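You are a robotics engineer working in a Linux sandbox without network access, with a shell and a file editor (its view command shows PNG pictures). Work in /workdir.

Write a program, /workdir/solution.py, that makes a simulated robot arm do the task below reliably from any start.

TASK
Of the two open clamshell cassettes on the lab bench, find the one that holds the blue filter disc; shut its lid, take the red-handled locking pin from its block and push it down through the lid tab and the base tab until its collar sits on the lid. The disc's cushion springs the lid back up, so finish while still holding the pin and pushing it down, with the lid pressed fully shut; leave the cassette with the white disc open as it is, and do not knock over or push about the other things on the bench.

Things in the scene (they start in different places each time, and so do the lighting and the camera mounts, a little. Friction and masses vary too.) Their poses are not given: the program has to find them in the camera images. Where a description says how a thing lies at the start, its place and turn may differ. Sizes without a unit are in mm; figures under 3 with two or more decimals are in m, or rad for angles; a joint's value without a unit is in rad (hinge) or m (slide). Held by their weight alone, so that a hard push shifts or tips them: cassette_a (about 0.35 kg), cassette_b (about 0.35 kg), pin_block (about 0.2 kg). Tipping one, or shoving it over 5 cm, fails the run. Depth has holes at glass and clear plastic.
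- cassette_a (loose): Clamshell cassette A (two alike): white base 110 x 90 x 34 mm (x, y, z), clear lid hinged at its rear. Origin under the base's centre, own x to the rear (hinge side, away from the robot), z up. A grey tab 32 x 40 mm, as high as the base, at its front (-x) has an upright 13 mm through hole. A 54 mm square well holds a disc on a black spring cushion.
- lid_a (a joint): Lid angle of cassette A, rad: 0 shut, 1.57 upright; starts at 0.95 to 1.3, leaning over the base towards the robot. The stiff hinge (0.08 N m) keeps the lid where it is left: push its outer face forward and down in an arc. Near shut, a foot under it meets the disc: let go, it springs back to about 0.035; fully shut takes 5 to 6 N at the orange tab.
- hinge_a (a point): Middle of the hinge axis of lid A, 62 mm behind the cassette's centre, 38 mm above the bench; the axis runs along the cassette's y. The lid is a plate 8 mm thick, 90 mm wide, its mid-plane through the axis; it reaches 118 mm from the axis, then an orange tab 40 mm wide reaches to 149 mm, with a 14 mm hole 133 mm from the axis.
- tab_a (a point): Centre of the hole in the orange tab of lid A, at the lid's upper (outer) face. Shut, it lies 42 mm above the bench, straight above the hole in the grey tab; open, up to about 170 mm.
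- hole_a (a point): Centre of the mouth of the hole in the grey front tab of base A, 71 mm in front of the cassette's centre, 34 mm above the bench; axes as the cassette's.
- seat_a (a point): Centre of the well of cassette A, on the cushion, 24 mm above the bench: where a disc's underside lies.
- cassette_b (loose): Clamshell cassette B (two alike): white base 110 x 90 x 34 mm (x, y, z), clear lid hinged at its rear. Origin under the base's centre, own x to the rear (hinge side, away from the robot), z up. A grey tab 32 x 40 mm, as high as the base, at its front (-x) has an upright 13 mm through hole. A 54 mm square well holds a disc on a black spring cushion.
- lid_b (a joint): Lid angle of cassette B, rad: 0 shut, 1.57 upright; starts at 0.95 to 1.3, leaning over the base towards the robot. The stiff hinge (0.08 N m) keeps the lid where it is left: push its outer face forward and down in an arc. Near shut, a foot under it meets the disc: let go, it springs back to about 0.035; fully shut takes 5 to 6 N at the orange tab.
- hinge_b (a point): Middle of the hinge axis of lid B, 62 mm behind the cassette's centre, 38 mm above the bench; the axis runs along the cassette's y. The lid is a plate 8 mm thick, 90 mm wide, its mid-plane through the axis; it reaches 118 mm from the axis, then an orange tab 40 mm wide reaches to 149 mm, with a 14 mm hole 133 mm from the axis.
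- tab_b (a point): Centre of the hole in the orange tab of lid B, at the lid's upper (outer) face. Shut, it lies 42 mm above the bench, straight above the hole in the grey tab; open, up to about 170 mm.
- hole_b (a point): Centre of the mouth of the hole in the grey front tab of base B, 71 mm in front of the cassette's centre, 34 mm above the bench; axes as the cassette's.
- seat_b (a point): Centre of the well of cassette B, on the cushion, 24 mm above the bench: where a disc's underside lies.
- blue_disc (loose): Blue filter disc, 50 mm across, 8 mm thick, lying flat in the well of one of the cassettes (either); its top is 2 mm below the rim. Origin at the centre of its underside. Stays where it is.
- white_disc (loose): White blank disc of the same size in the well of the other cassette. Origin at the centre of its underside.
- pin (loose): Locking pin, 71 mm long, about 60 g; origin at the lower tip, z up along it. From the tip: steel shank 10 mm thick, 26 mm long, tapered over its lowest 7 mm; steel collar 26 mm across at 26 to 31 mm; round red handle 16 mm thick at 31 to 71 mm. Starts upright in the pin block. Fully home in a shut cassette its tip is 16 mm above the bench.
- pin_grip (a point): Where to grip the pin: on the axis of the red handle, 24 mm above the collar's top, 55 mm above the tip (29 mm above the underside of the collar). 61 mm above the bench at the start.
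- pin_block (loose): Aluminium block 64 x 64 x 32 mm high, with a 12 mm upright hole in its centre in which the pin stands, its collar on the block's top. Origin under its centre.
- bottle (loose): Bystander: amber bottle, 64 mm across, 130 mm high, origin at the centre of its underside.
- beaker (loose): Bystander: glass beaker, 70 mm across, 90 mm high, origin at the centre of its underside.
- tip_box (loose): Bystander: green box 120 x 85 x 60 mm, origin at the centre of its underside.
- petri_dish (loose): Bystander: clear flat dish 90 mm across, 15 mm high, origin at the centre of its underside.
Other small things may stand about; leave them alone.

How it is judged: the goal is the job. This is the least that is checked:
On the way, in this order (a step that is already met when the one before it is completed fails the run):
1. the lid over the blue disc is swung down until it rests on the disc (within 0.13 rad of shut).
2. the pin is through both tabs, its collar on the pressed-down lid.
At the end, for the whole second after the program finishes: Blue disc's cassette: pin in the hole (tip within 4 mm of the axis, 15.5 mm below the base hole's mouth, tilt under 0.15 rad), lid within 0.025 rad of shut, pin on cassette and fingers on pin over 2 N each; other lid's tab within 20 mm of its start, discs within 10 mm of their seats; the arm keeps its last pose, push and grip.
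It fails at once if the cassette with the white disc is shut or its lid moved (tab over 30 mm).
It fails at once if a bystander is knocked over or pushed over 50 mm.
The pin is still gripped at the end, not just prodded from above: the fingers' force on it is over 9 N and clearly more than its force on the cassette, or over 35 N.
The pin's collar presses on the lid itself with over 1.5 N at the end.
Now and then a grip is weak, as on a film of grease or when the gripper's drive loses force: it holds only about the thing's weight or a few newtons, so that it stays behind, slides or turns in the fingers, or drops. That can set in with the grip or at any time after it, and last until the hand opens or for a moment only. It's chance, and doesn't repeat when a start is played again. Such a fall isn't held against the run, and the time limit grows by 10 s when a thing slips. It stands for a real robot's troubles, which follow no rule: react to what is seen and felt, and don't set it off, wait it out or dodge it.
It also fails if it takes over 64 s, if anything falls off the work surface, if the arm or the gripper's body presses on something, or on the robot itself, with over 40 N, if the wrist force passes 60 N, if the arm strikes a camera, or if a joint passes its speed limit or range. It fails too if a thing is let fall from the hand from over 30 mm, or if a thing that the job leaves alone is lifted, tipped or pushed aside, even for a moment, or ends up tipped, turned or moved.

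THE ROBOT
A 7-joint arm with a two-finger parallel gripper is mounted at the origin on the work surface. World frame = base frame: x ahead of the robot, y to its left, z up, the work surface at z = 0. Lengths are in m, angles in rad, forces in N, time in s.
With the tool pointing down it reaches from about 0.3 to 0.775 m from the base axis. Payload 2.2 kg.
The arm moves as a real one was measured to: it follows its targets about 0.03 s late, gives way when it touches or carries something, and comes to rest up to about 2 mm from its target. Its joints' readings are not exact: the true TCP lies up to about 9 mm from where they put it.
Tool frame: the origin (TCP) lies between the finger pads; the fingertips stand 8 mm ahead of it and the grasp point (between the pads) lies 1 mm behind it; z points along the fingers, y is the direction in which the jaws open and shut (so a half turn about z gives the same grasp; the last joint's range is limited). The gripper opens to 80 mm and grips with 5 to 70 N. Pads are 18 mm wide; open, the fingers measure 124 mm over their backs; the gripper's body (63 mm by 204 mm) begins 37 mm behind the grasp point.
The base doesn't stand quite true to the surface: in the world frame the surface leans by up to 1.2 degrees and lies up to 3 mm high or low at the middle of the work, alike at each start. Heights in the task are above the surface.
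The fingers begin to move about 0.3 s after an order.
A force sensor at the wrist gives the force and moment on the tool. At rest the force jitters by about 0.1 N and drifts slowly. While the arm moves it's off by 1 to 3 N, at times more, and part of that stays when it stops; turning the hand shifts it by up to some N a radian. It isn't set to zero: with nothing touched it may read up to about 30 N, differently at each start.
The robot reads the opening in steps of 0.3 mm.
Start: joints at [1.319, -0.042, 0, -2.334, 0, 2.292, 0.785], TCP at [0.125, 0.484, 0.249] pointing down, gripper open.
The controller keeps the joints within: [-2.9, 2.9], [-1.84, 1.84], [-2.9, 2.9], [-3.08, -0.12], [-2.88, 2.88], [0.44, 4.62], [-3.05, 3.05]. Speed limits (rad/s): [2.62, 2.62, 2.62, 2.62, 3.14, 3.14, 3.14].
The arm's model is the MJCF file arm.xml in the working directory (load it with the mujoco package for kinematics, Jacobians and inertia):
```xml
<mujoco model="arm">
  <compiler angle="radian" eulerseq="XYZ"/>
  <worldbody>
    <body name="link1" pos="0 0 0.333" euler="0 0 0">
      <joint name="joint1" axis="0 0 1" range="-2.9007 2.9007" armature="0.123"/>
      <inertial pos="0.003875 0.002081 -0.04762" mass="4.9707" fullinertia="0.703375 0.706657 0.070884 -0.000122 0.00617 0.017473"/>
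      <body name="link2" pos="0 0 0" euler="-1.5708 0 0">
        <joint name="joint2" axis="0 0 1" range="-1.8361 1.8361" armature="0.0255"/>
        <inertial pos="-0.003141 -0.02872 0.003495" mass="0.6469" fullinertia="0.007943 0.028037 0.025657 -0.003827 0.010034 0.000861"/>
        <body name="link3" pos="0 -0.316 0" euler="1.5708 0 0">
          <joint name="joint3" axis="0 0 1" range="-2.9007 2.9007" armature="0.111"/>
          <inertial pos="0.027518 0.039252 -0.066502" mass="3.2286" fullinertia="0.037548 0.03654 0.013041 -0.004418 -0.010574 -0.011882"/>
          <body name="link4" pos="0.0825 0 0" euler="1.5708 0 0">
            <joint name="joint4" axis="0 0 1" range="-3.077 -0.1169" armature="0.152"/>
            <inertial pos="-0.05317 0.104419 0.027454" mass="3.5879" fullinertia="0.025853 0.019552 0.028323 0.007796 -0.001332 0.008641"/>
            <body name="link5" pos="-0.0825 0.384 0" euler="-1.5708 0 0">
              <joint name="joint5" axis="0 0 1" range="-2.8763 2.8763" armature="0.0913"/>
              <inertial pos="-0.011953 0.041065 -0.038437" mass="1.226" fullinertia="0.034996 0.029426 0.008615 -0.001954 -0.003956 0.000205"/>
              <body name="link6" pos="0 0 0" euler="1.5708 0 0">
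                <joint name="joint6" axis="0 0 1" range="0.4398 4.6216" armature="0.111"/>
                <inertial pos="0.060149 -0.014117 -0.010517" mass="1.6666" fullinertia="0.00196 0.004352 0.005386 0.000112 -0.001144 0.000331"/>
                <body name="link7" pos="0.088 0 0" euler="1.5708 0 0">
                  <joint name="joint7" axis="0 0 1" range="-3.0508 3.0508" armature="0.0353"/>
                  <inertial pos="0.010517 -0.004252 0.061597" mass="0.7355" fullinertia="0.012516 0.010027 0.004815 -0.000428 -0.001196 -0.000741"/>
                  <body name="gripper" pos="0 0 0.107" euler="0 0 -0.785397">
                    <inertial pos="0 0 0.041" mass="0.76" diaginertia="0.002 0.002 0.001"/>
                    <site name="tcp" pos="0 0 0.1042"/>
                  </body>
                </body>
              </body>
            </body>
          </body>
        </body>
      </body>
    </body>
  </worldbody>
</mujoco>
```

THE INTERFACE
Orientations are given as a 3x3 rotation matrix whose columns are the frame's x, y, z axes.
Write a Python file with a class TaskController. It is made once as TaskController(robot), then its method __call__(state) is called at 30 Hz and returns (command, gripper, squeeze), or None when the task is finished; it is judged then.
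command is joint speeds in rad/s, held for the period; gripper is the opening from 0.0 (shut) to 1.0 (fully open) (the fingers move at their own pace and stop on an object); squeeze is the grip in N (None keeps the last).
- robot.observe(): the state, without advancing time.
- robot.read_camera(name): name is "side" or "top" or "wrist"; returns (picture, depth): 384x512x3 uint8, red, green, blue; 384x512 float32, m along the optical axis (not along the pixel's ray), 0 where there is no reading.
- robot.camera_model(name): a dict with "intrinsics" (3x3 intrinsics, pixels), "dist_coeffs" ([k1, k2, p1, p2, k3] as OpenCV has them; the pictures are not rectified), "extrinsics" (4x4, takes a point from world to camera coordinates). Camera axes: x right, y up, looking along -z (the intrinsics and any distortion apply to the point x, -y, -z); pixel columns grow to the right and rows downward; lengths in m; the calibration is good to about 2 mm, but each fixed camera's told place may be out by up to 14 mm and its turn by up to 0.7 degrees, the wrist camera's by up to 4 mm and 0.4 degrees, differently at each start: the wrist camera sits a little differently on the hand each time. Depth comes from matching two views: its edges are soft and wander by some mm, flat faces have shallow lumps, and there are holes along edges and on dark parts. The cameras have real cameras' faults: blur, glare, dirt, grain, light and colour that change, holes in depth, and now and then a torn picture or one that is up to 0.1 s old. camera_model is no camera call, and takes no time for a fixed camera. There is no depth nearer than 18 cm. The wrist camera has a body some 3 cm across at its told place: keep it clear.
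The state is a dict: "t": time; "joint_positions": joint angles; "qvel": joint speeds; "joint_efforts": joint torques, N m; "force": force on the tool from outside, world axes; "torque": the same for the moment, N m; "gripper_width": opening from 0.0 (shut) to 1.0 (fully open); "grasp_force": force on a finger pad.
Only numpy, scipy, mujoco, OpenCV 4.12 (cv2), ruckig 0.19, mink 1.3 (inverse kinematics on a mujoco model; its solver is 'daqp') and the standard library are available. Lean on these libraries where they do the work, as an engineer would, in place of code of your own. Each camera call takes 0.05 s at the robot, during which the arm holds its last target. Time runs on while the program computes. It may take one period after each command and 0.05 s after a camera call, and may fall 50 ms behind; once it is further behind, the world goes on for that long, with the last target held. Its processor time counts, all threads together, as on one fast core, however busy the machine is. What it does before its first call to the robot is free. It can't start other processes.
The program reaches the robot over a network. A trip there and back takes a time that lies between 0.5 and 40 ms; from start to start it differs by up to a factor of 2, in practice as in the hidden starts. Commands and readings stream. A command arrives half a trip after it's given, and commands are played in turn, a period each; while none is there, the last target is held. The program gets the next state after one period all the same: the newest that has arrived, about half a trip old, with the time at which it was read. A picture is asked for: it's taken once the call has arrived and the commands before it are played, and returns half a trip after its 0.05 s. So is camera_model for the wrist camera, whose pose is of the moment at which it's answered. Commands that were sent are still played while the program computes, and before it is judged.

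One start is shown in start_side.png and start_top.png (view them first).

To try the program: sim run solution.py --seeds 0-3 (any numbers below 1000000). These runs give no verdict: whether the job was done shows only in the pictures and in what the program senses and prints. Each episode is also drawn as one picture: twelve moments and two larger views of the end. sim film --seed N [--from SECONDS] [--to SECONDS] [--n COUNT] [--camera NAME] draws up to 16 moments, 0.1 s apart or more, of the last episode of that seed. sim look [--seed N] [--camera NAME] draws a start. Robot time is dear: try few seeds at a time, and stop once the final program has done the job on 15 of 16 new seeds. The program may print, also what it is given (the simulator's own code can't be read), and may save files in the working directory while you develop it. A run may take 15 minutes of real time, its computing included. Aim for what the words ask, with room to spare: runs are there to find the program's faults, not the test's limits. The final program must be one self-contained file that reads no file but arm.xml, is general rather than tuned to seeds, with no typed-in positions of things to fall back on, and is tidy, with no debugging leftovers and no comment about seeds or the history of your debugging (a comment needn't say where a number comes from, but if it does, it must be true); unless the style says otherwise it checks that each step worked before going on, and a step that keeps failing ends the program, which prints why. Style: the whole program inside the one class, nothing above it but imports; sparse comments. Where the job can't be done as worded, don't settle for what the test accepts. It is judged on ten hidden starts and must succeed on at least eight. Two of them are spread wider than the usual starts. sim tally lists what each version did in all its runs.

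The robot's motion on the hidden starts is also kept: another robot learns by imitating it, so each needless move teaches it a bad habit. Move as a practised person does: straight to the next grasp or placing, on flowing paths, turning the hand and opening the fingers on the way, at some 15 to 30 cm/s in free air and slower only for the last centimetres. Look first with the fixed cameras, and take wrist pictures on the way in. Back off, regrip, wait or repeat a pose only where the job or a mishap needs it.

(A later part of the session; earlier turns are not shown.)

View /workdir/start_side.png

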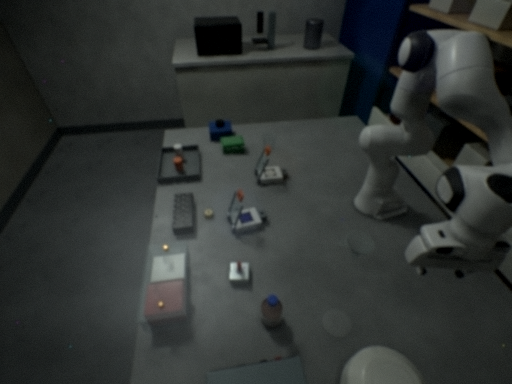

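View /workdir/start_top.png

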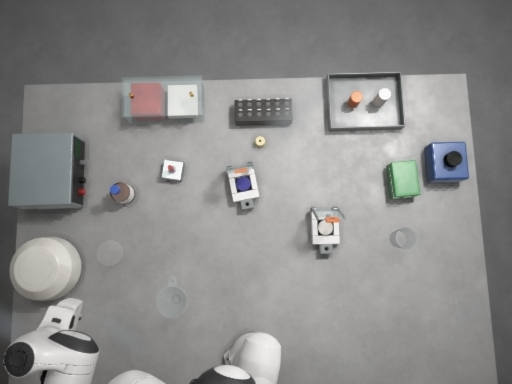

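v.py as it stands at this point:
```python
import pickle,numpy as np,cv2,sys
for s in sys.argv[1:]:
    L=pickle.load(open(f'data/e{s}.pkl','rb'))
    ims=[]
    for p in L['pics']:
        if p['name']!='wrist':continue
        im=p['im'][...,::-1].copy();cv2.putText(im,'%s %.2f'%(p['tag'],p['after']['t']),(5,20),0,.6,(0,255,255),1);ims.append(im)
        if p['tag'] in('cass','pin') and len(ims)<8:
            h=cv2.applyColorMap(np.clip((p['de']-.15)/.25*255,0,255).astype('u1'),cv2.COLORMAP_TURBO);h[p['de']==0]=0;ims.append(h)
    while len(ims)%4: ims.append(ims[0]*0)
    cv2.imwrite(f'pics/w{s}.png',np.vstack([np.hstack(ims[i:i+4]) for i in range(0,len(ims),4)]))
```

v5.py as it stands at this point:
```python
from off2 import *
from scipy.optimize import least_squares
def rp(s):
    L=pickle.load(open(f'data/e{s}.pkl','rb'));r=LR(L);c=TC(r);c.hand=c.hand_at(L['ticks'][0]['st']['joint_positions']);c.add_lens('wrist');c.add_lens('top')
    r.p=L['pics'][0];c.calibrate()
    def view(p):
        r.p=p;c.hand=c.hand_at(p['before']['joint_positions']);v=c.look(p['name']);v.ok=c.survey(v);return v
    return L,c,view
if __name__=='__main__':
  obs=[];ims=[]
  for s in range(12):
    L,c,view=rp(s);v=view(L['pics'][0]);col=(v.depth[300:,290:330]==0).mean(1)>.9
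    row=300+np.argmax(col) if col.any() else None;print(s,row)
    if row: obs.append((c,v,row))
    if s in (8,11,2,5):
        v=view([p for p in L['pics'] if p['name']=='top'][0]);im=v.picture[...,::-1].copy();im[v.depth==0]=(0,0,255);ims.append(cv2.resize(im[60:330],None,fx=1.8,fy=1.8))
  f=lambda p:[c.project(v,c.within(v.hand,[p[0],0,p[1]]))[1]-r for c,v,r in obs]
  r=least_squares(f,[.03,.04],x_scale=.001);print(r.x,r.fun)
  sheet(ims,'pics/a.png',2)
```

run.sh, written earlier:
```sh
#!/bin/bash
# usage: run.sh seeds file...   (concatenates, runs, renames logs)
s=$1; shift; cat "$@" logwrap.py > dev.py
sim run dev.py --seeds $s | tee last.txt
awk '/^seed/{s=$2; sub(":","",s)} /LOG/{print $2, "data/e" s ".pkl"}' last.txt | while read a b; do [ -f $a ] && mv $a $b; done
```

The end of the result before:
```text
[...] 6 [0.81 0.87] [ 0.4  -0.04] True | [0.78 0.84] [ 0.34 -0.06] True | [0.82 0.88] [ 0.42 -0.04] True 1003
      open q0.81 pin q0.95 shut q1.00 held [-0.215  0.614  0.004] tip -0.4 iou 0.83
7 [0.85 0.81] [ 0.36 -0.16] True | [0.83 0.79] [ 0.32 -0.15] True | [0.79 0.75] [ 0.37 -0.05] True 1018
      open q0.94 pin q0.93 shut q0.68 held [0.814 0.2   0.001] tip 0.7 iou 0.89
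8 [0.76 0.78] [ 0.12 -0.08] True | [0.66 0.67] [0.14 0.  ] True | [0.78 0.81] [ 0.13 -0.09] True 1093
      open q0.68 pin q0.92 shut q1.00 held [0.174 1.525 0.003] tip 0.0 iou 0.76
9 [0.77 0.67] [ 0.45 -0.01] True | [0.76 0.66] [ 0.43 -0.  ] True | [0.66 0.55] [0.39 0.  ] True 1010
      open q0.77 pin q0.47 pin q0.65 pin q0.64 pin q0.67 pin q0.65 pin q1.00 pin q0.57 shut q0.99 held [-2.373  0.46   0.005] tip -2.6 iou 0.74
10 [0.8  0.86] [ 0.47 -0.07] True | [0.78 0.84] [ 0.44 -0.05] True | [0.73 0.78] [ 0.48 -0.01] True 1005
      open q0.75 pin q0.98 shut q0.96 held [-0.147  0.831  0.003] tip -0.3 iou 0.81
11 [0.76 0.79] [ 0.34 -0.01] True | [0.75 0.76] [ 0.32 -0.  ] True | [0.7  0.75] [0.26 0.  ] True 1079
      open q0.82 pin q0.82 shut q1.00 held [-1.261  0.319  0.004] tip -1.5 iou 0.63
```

```bash
cd /workdir; cat > inject.py <<'E'

_Plain=TaskController
class TaskController(_Plain):
    t0=None; done=False; n=0
    def __call__(s,st):
        out=super().__call__(st)
        if out is None: return None
        if s.t0 is None:
            if s.held is not None: s.t0=st['t']; s.u=(abs(st['force'][0])*1000)%1
            return out
        v,g,f=out; dt=st['t']-s.t0
        if MODE=='stay' and dt<0.5: g=0.25
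        if MODE=='drop' and 0.6+s.u*0.8<dt<0.9+s.u*0.8: g=0.3
        if MODE=='slide' and dt>0.8 and s.n<1+int(s.u*2): g=0.3; s.n+=1
        if MODE=='weak' and dt>1 and not s.done:
            f=5.0
            if g>0.1: s.done=True
        return v,g,f
E
for m in stay drop slide weak; do echo "MODE='$m'" > m_$m.py; done
./run.sh 1,4,6,7 solution.py m_drop.py inject.py | grep -v -e LOG -e printed
```

```text
seed 1: ran (33.47 s, 0.07 s of it while the program computed)
  peaks (forces smoothed over 0.04 s; joint_speed as a share of its limit): {'wrist_N': 10.68, 'joint_speed': 0.36}
    3.42 cal [ 1.4 -2.5 -1. ] q0.99 open [ 489. -174.   -7.] d [ -1. -22.  -7.] yaw -0.06/-0.06 ang 1.29/1.26 q0.85
    8.34 pin [567. 316.  61.] d [11.1  3.3  0.4] q0.87 yaw 0.15
    Mishap: the pin has left the fingers
    12.61 lying [408. 161.   9.] head 0.7381173514001779 q0.75 h0.010
    12.61 grip_lying 0.0
    14.12 lying [406. 161.  10.] head 0.777850851241764 q0.82 h0.010
    23.56 lying [ 294. -306.    1.] head -0.8092399640526836 q1.00 h0.010
    23.56 grip_lying 0.0
    24.91 lying [ 293. -303.    2.] head -0.8050613885272692 q0.80 h0.010
    32.11 lying [ 293. -305.    1.] head -0.7951446654884178 q0.85 h0.010
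    Giving up: there is no room to pick the pin up
seed 4: ran (30.95 s, 0.07 s of it while the program computed)
  peaks (forces smoothed over 0.04 s; joint_speed as a share of its limit): {'wrist_N': 9.96, 'joint_speed': 0.44}
    3.29 cal [-0.9  0.4  2.8] q1.00 open [557. -41.  -6.] d [ 2. -1.  5.] yaw -0.22/-0.24 ang 1.11/1.13 q0.79
    6.47 pin [ 554. -169.   54.] d [7.8 1.5 0.5] q0.94 yaw -0.24
    9.27 hole d [-0.4 -0.5 -0.2] q0.95 yaw -0.24
    9.27 held [0.158 0.902 0.   ] fit [ -0.424 -23.946  -0.006] q0.19 iou 0.00/0.04 -> [ -0.265 -23.044  -0.006]
    Mishap: the pin has left the fingers
    10.73 lying [505.  30.   5.] head 1.4296874685021514 q0.98 h0.010
    10.73 grip_lying 0.0
    12.95 lying [505.  25.   6.] head 1.435272127738921 q0.78 h0.010
    21.08 lying [418.  67.   6.] head 0.17318134822919498 q0.85 h0.010
    21.08 grip_lying 0.0
    22.40 lying [417.  68.   7.] head 0.175757444796922 q0.78 h0.010
    29.60 lying [417.  65.   6.] head 0.17436470047568117 q0.82 h0.010
    Giving up: there is no room to pick the pin up
seed 6: ran (47.36 s, 0.07 s of it while the program computed)
  peaks (forces smoothed over 0.04 s; joint_speed as a share of its limit): {'wrist_N': 8.94, 'joint_speed': 0.47}
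    3.52 cal [-0.2  1.5 -3.2] q0.99 open [ 498. -184.   -7.] d [ -2.   6. -10.] yaw -0.09/-0.03 ang 1.13/1.16 q0.81
    7.14 pin [475.  53.  58.] d [ 0.9 -1.5 -0.2] q0.90 yaw -0.03
    10.22 hole d [ 1.1 -7.8 -4.2] q1.00 yaw -0.03
    10.22 held [-0.081  0.768  0.   ] fit [  0.221 -21.339   0.079] q0.37 iou 0.00/0.01 -> [  0.141 -20.572   0.079]
    Mishap: the pin has left the fingers
    11.79 lying [433. -39.   5.] head -1.821578629189785 q0.82 h0.010
    11.79 grip_lying 0.0
    14.07 lying [432. -42.   6.] head -1.838763548367058 q0.80 h0.010
    22.61 lying [ 293. -305.    1.] head -0.7898162781228112 q0.88 h0.010
    22.61 grip_lying 0.0
    23.93 lying [ 292. -302.    2.] head -0.8012803817386026 q0.79 h0.010
    Mishap: the pin has left the fingers
    28.57 lying [ 245. -257.    3.] head -0.7877641827281483 q0.81 h0.010
    28.57 grip_lying 0.0
    30.08 lying [ 251. -261.    3.] head -0.7948004000636313 q0.82 h0.010
    37.45 lying [ 290. -302.    1.] head -0.7701141518296004 q0.80 h0.010
    37.45 grip_lying 0.0
    38.80 lying [ 292. -303.    2.] head -0.7784191887812447 q0.80 h0.010
    46.00 lying [ 289. -302.    1.] head -0.7789382885044557 q0.85 h0.010
    Giving up: there is no room to pick the pin up
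seed 7: ran (23.92 s, 0.07 s of it while the program computed)
  peaks (forces smoothed over 0.04 s; joint_speed as a share of its limit): {'wrist_N': 11.48, 'joint_speed': 0.59}
    3.68 cal [-0.3 -0.9 -1.3] q0.97 open [ 606. -174.   -9.] d [-6.  1. -8.] yaw -0.14/-0.12 ang 0.96/1.00 q0.94
    8.10 pin [535. 273.  61.] d [1.6 0.7 1.4] q0.93 yaw -0.12
    Mishap: the pin has left the fingers
    12.38 lying [402. 113.   7.] head 0.8801360264151739 q0.85 h0.010
    12.38 grip_lying 0.85
    14.66 lying [405. 122.   9.] head 0.8675891596697713 q0.97 h0.010
    20.51 hole d [ 1.3  3.4 -0.9] q1.00 yaw 2.41
    20.51 held [-3.653 -3.493 -0.845] fit [ 2.599 -0.28  -0.042] q0.47 iou 0.76/0.76 -> [-1.719 -1.735 -0.887]
    22.62 press True depth 26.9->27.1 off [ 0.7 -0.7] F [-2.4  0.8 11.2] g50
    Locked: the pin is home and held down.
seed 1 drawn, picture: /workdir/pics/film_26_1.png
seed 4 drawn, picture: /workdir/pics/film_26_4.png
seed 6 drawn, picture: /workdir/pics/film_26_6.png
seed 7 drawn, picture: /workdir/pics/film_26_7.png
4 run
```

View /workdir/pics/film_26_7.png

```bash
cd /workdir; python v.py 7 6; cat > t3.py <<'E'
from v5 import *
from types import SimpleNamespace as NS
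import mink
L,c,view=rp(4);c.obstacles=L['obst'];c.plane=np.array([-.016,.017,.003]);c.opening=.034
T=L['ticks'][-1];c.config.update(T['qt']);c.lead=T['target']
for g,h in (([.417,.065,.006],.17),([.48,.065,.006],.13),([.54,.065,.006],.13),([.45,0,.006],1.57),([.45,0,.006],-1.57),([.45,0,.006],3.1),([.58,0,.006],3.1),([.58,0,.006],1.57)):
  for lean in (.85,.6):
    poses=[c.at_lying(np.array(g),h,lean,b) for b in (.09,.045,0)]
    cf=mink.Configuration(c.model,c.config.q)
    for a,b in zip([c.lead]+poses,poses):
        for p in np.linspace(a,b,8): c.solve(cf,p,1)
        c.solve(cf,b,2)
    print(g,h,lean,c.clearance(poses,above=.005),c.attainable(poses),cf.q)
E
python t3.py
```

View /workdir/pics/w7.png

View /workdir/pics/w6.png

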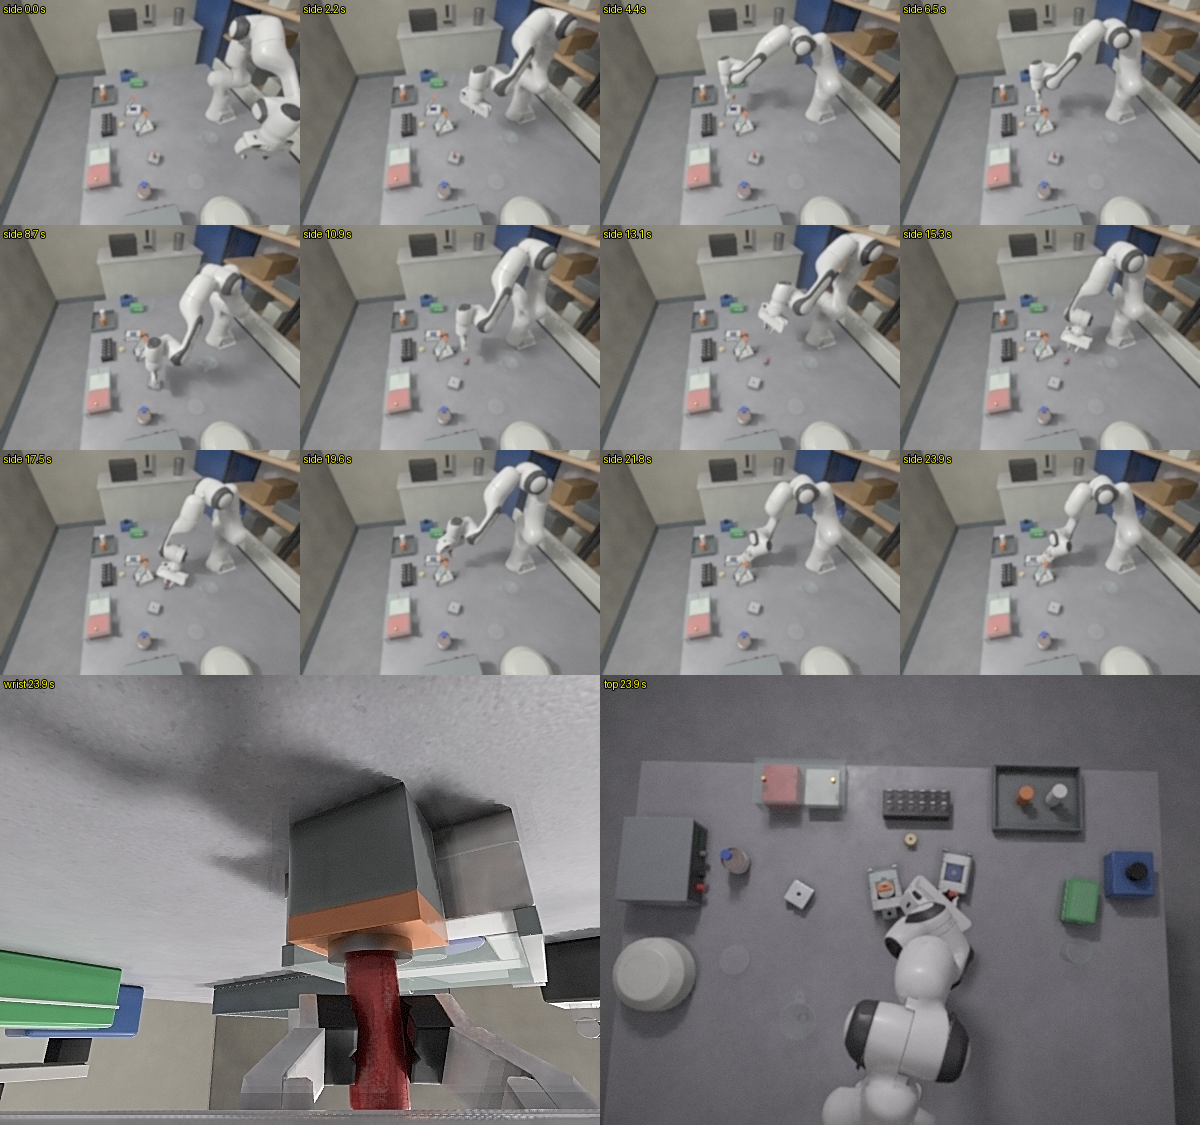

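```text
[0.417, 0.065, 0.006] 0.17 0.85 0.04470956451993035 False [ 0.143  0.899  0.    -2.694 -0.021  4.443  0.773]
[0.417, 0.065, 0.006] 0.17 0.6 0.033836436787163325 False [ 0.145  0.686  0.    -2.754 -0.018  4.039  0.776]
[0.48, 0.065, 0.006] 0.13 0.85 0.0 True [ 0.138  0.864 -0.    -2.556  0.006  4.27   0.788]
[0.48, 0.065, 0.006] 0.13 0.6 0.0 True [ 0.137  0.684 -0.    -2.596  0.006  3.88   0.787]
[0.54, 0.065, 0.006] 0.13 0.85 0.0 True [ 0.114  0.865  0.    -2.403 -0.015  4.119  0.783]
[0.54, 0.065, 0.006] 0.13 0.6 0.0 True [ 0.114  0.713  0.    -2.427 -0.016  3.741  0.785]
[0.45, 0, 0.006] 1.57 0.85 0.0 True [-0.244  0.57   0.001 -2.273  1.104  2.187 -1.999]
[0.45, 0, 0.006] 1.57 0.6 0.0 True [-0.132  0.497  0.001 -2.349  1.064  2.447 -1.888]
[0.45, 0, 0.006] -1.57 0.85 0.0046217406353950274 False [ 1.22   0.896 -0.867 -2.357 -0.213  2.595  3.001]
[0.45, 0, 0.006] -1.57 0.6 0.0019258858780553459 False [ 0.953  0.672 -0.735 -2.422 -0.363  2.74   3.001]
[0.45, 0, 0.006] 3.1 0.85 0.0 True [-0.01   0.776  0.    -1.818  0.024  1.744 -2.34 ]
[0.45, 0, 0.006] 3.1 0.6 0.0 True [-0.007  0.626  0.    -2.055  0.022  2.081 -2.339]
[0.58, 0, 0.006] 3.1 0.85 0.0 False [-0.011  1.651 -0.001 -0.167  0.029  0.953 -2.32 ]
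[0.58, 0, 0.006] 3.1 0.6 0.0 True [-0.007  0.93   0.    -1.453  0.02   1.784 -2.332]
[0.58, 0, 0.006] 1.57 0.85 0.0 True [-0.205  0.784  0.    -1.843  1.014  2.094 -1.766]
[0.58, 0, 0.006] 1.57 0.6 0.0 True [-0.124  0.713  0.001 -1.928  0.886  2.333 -1.636]
```

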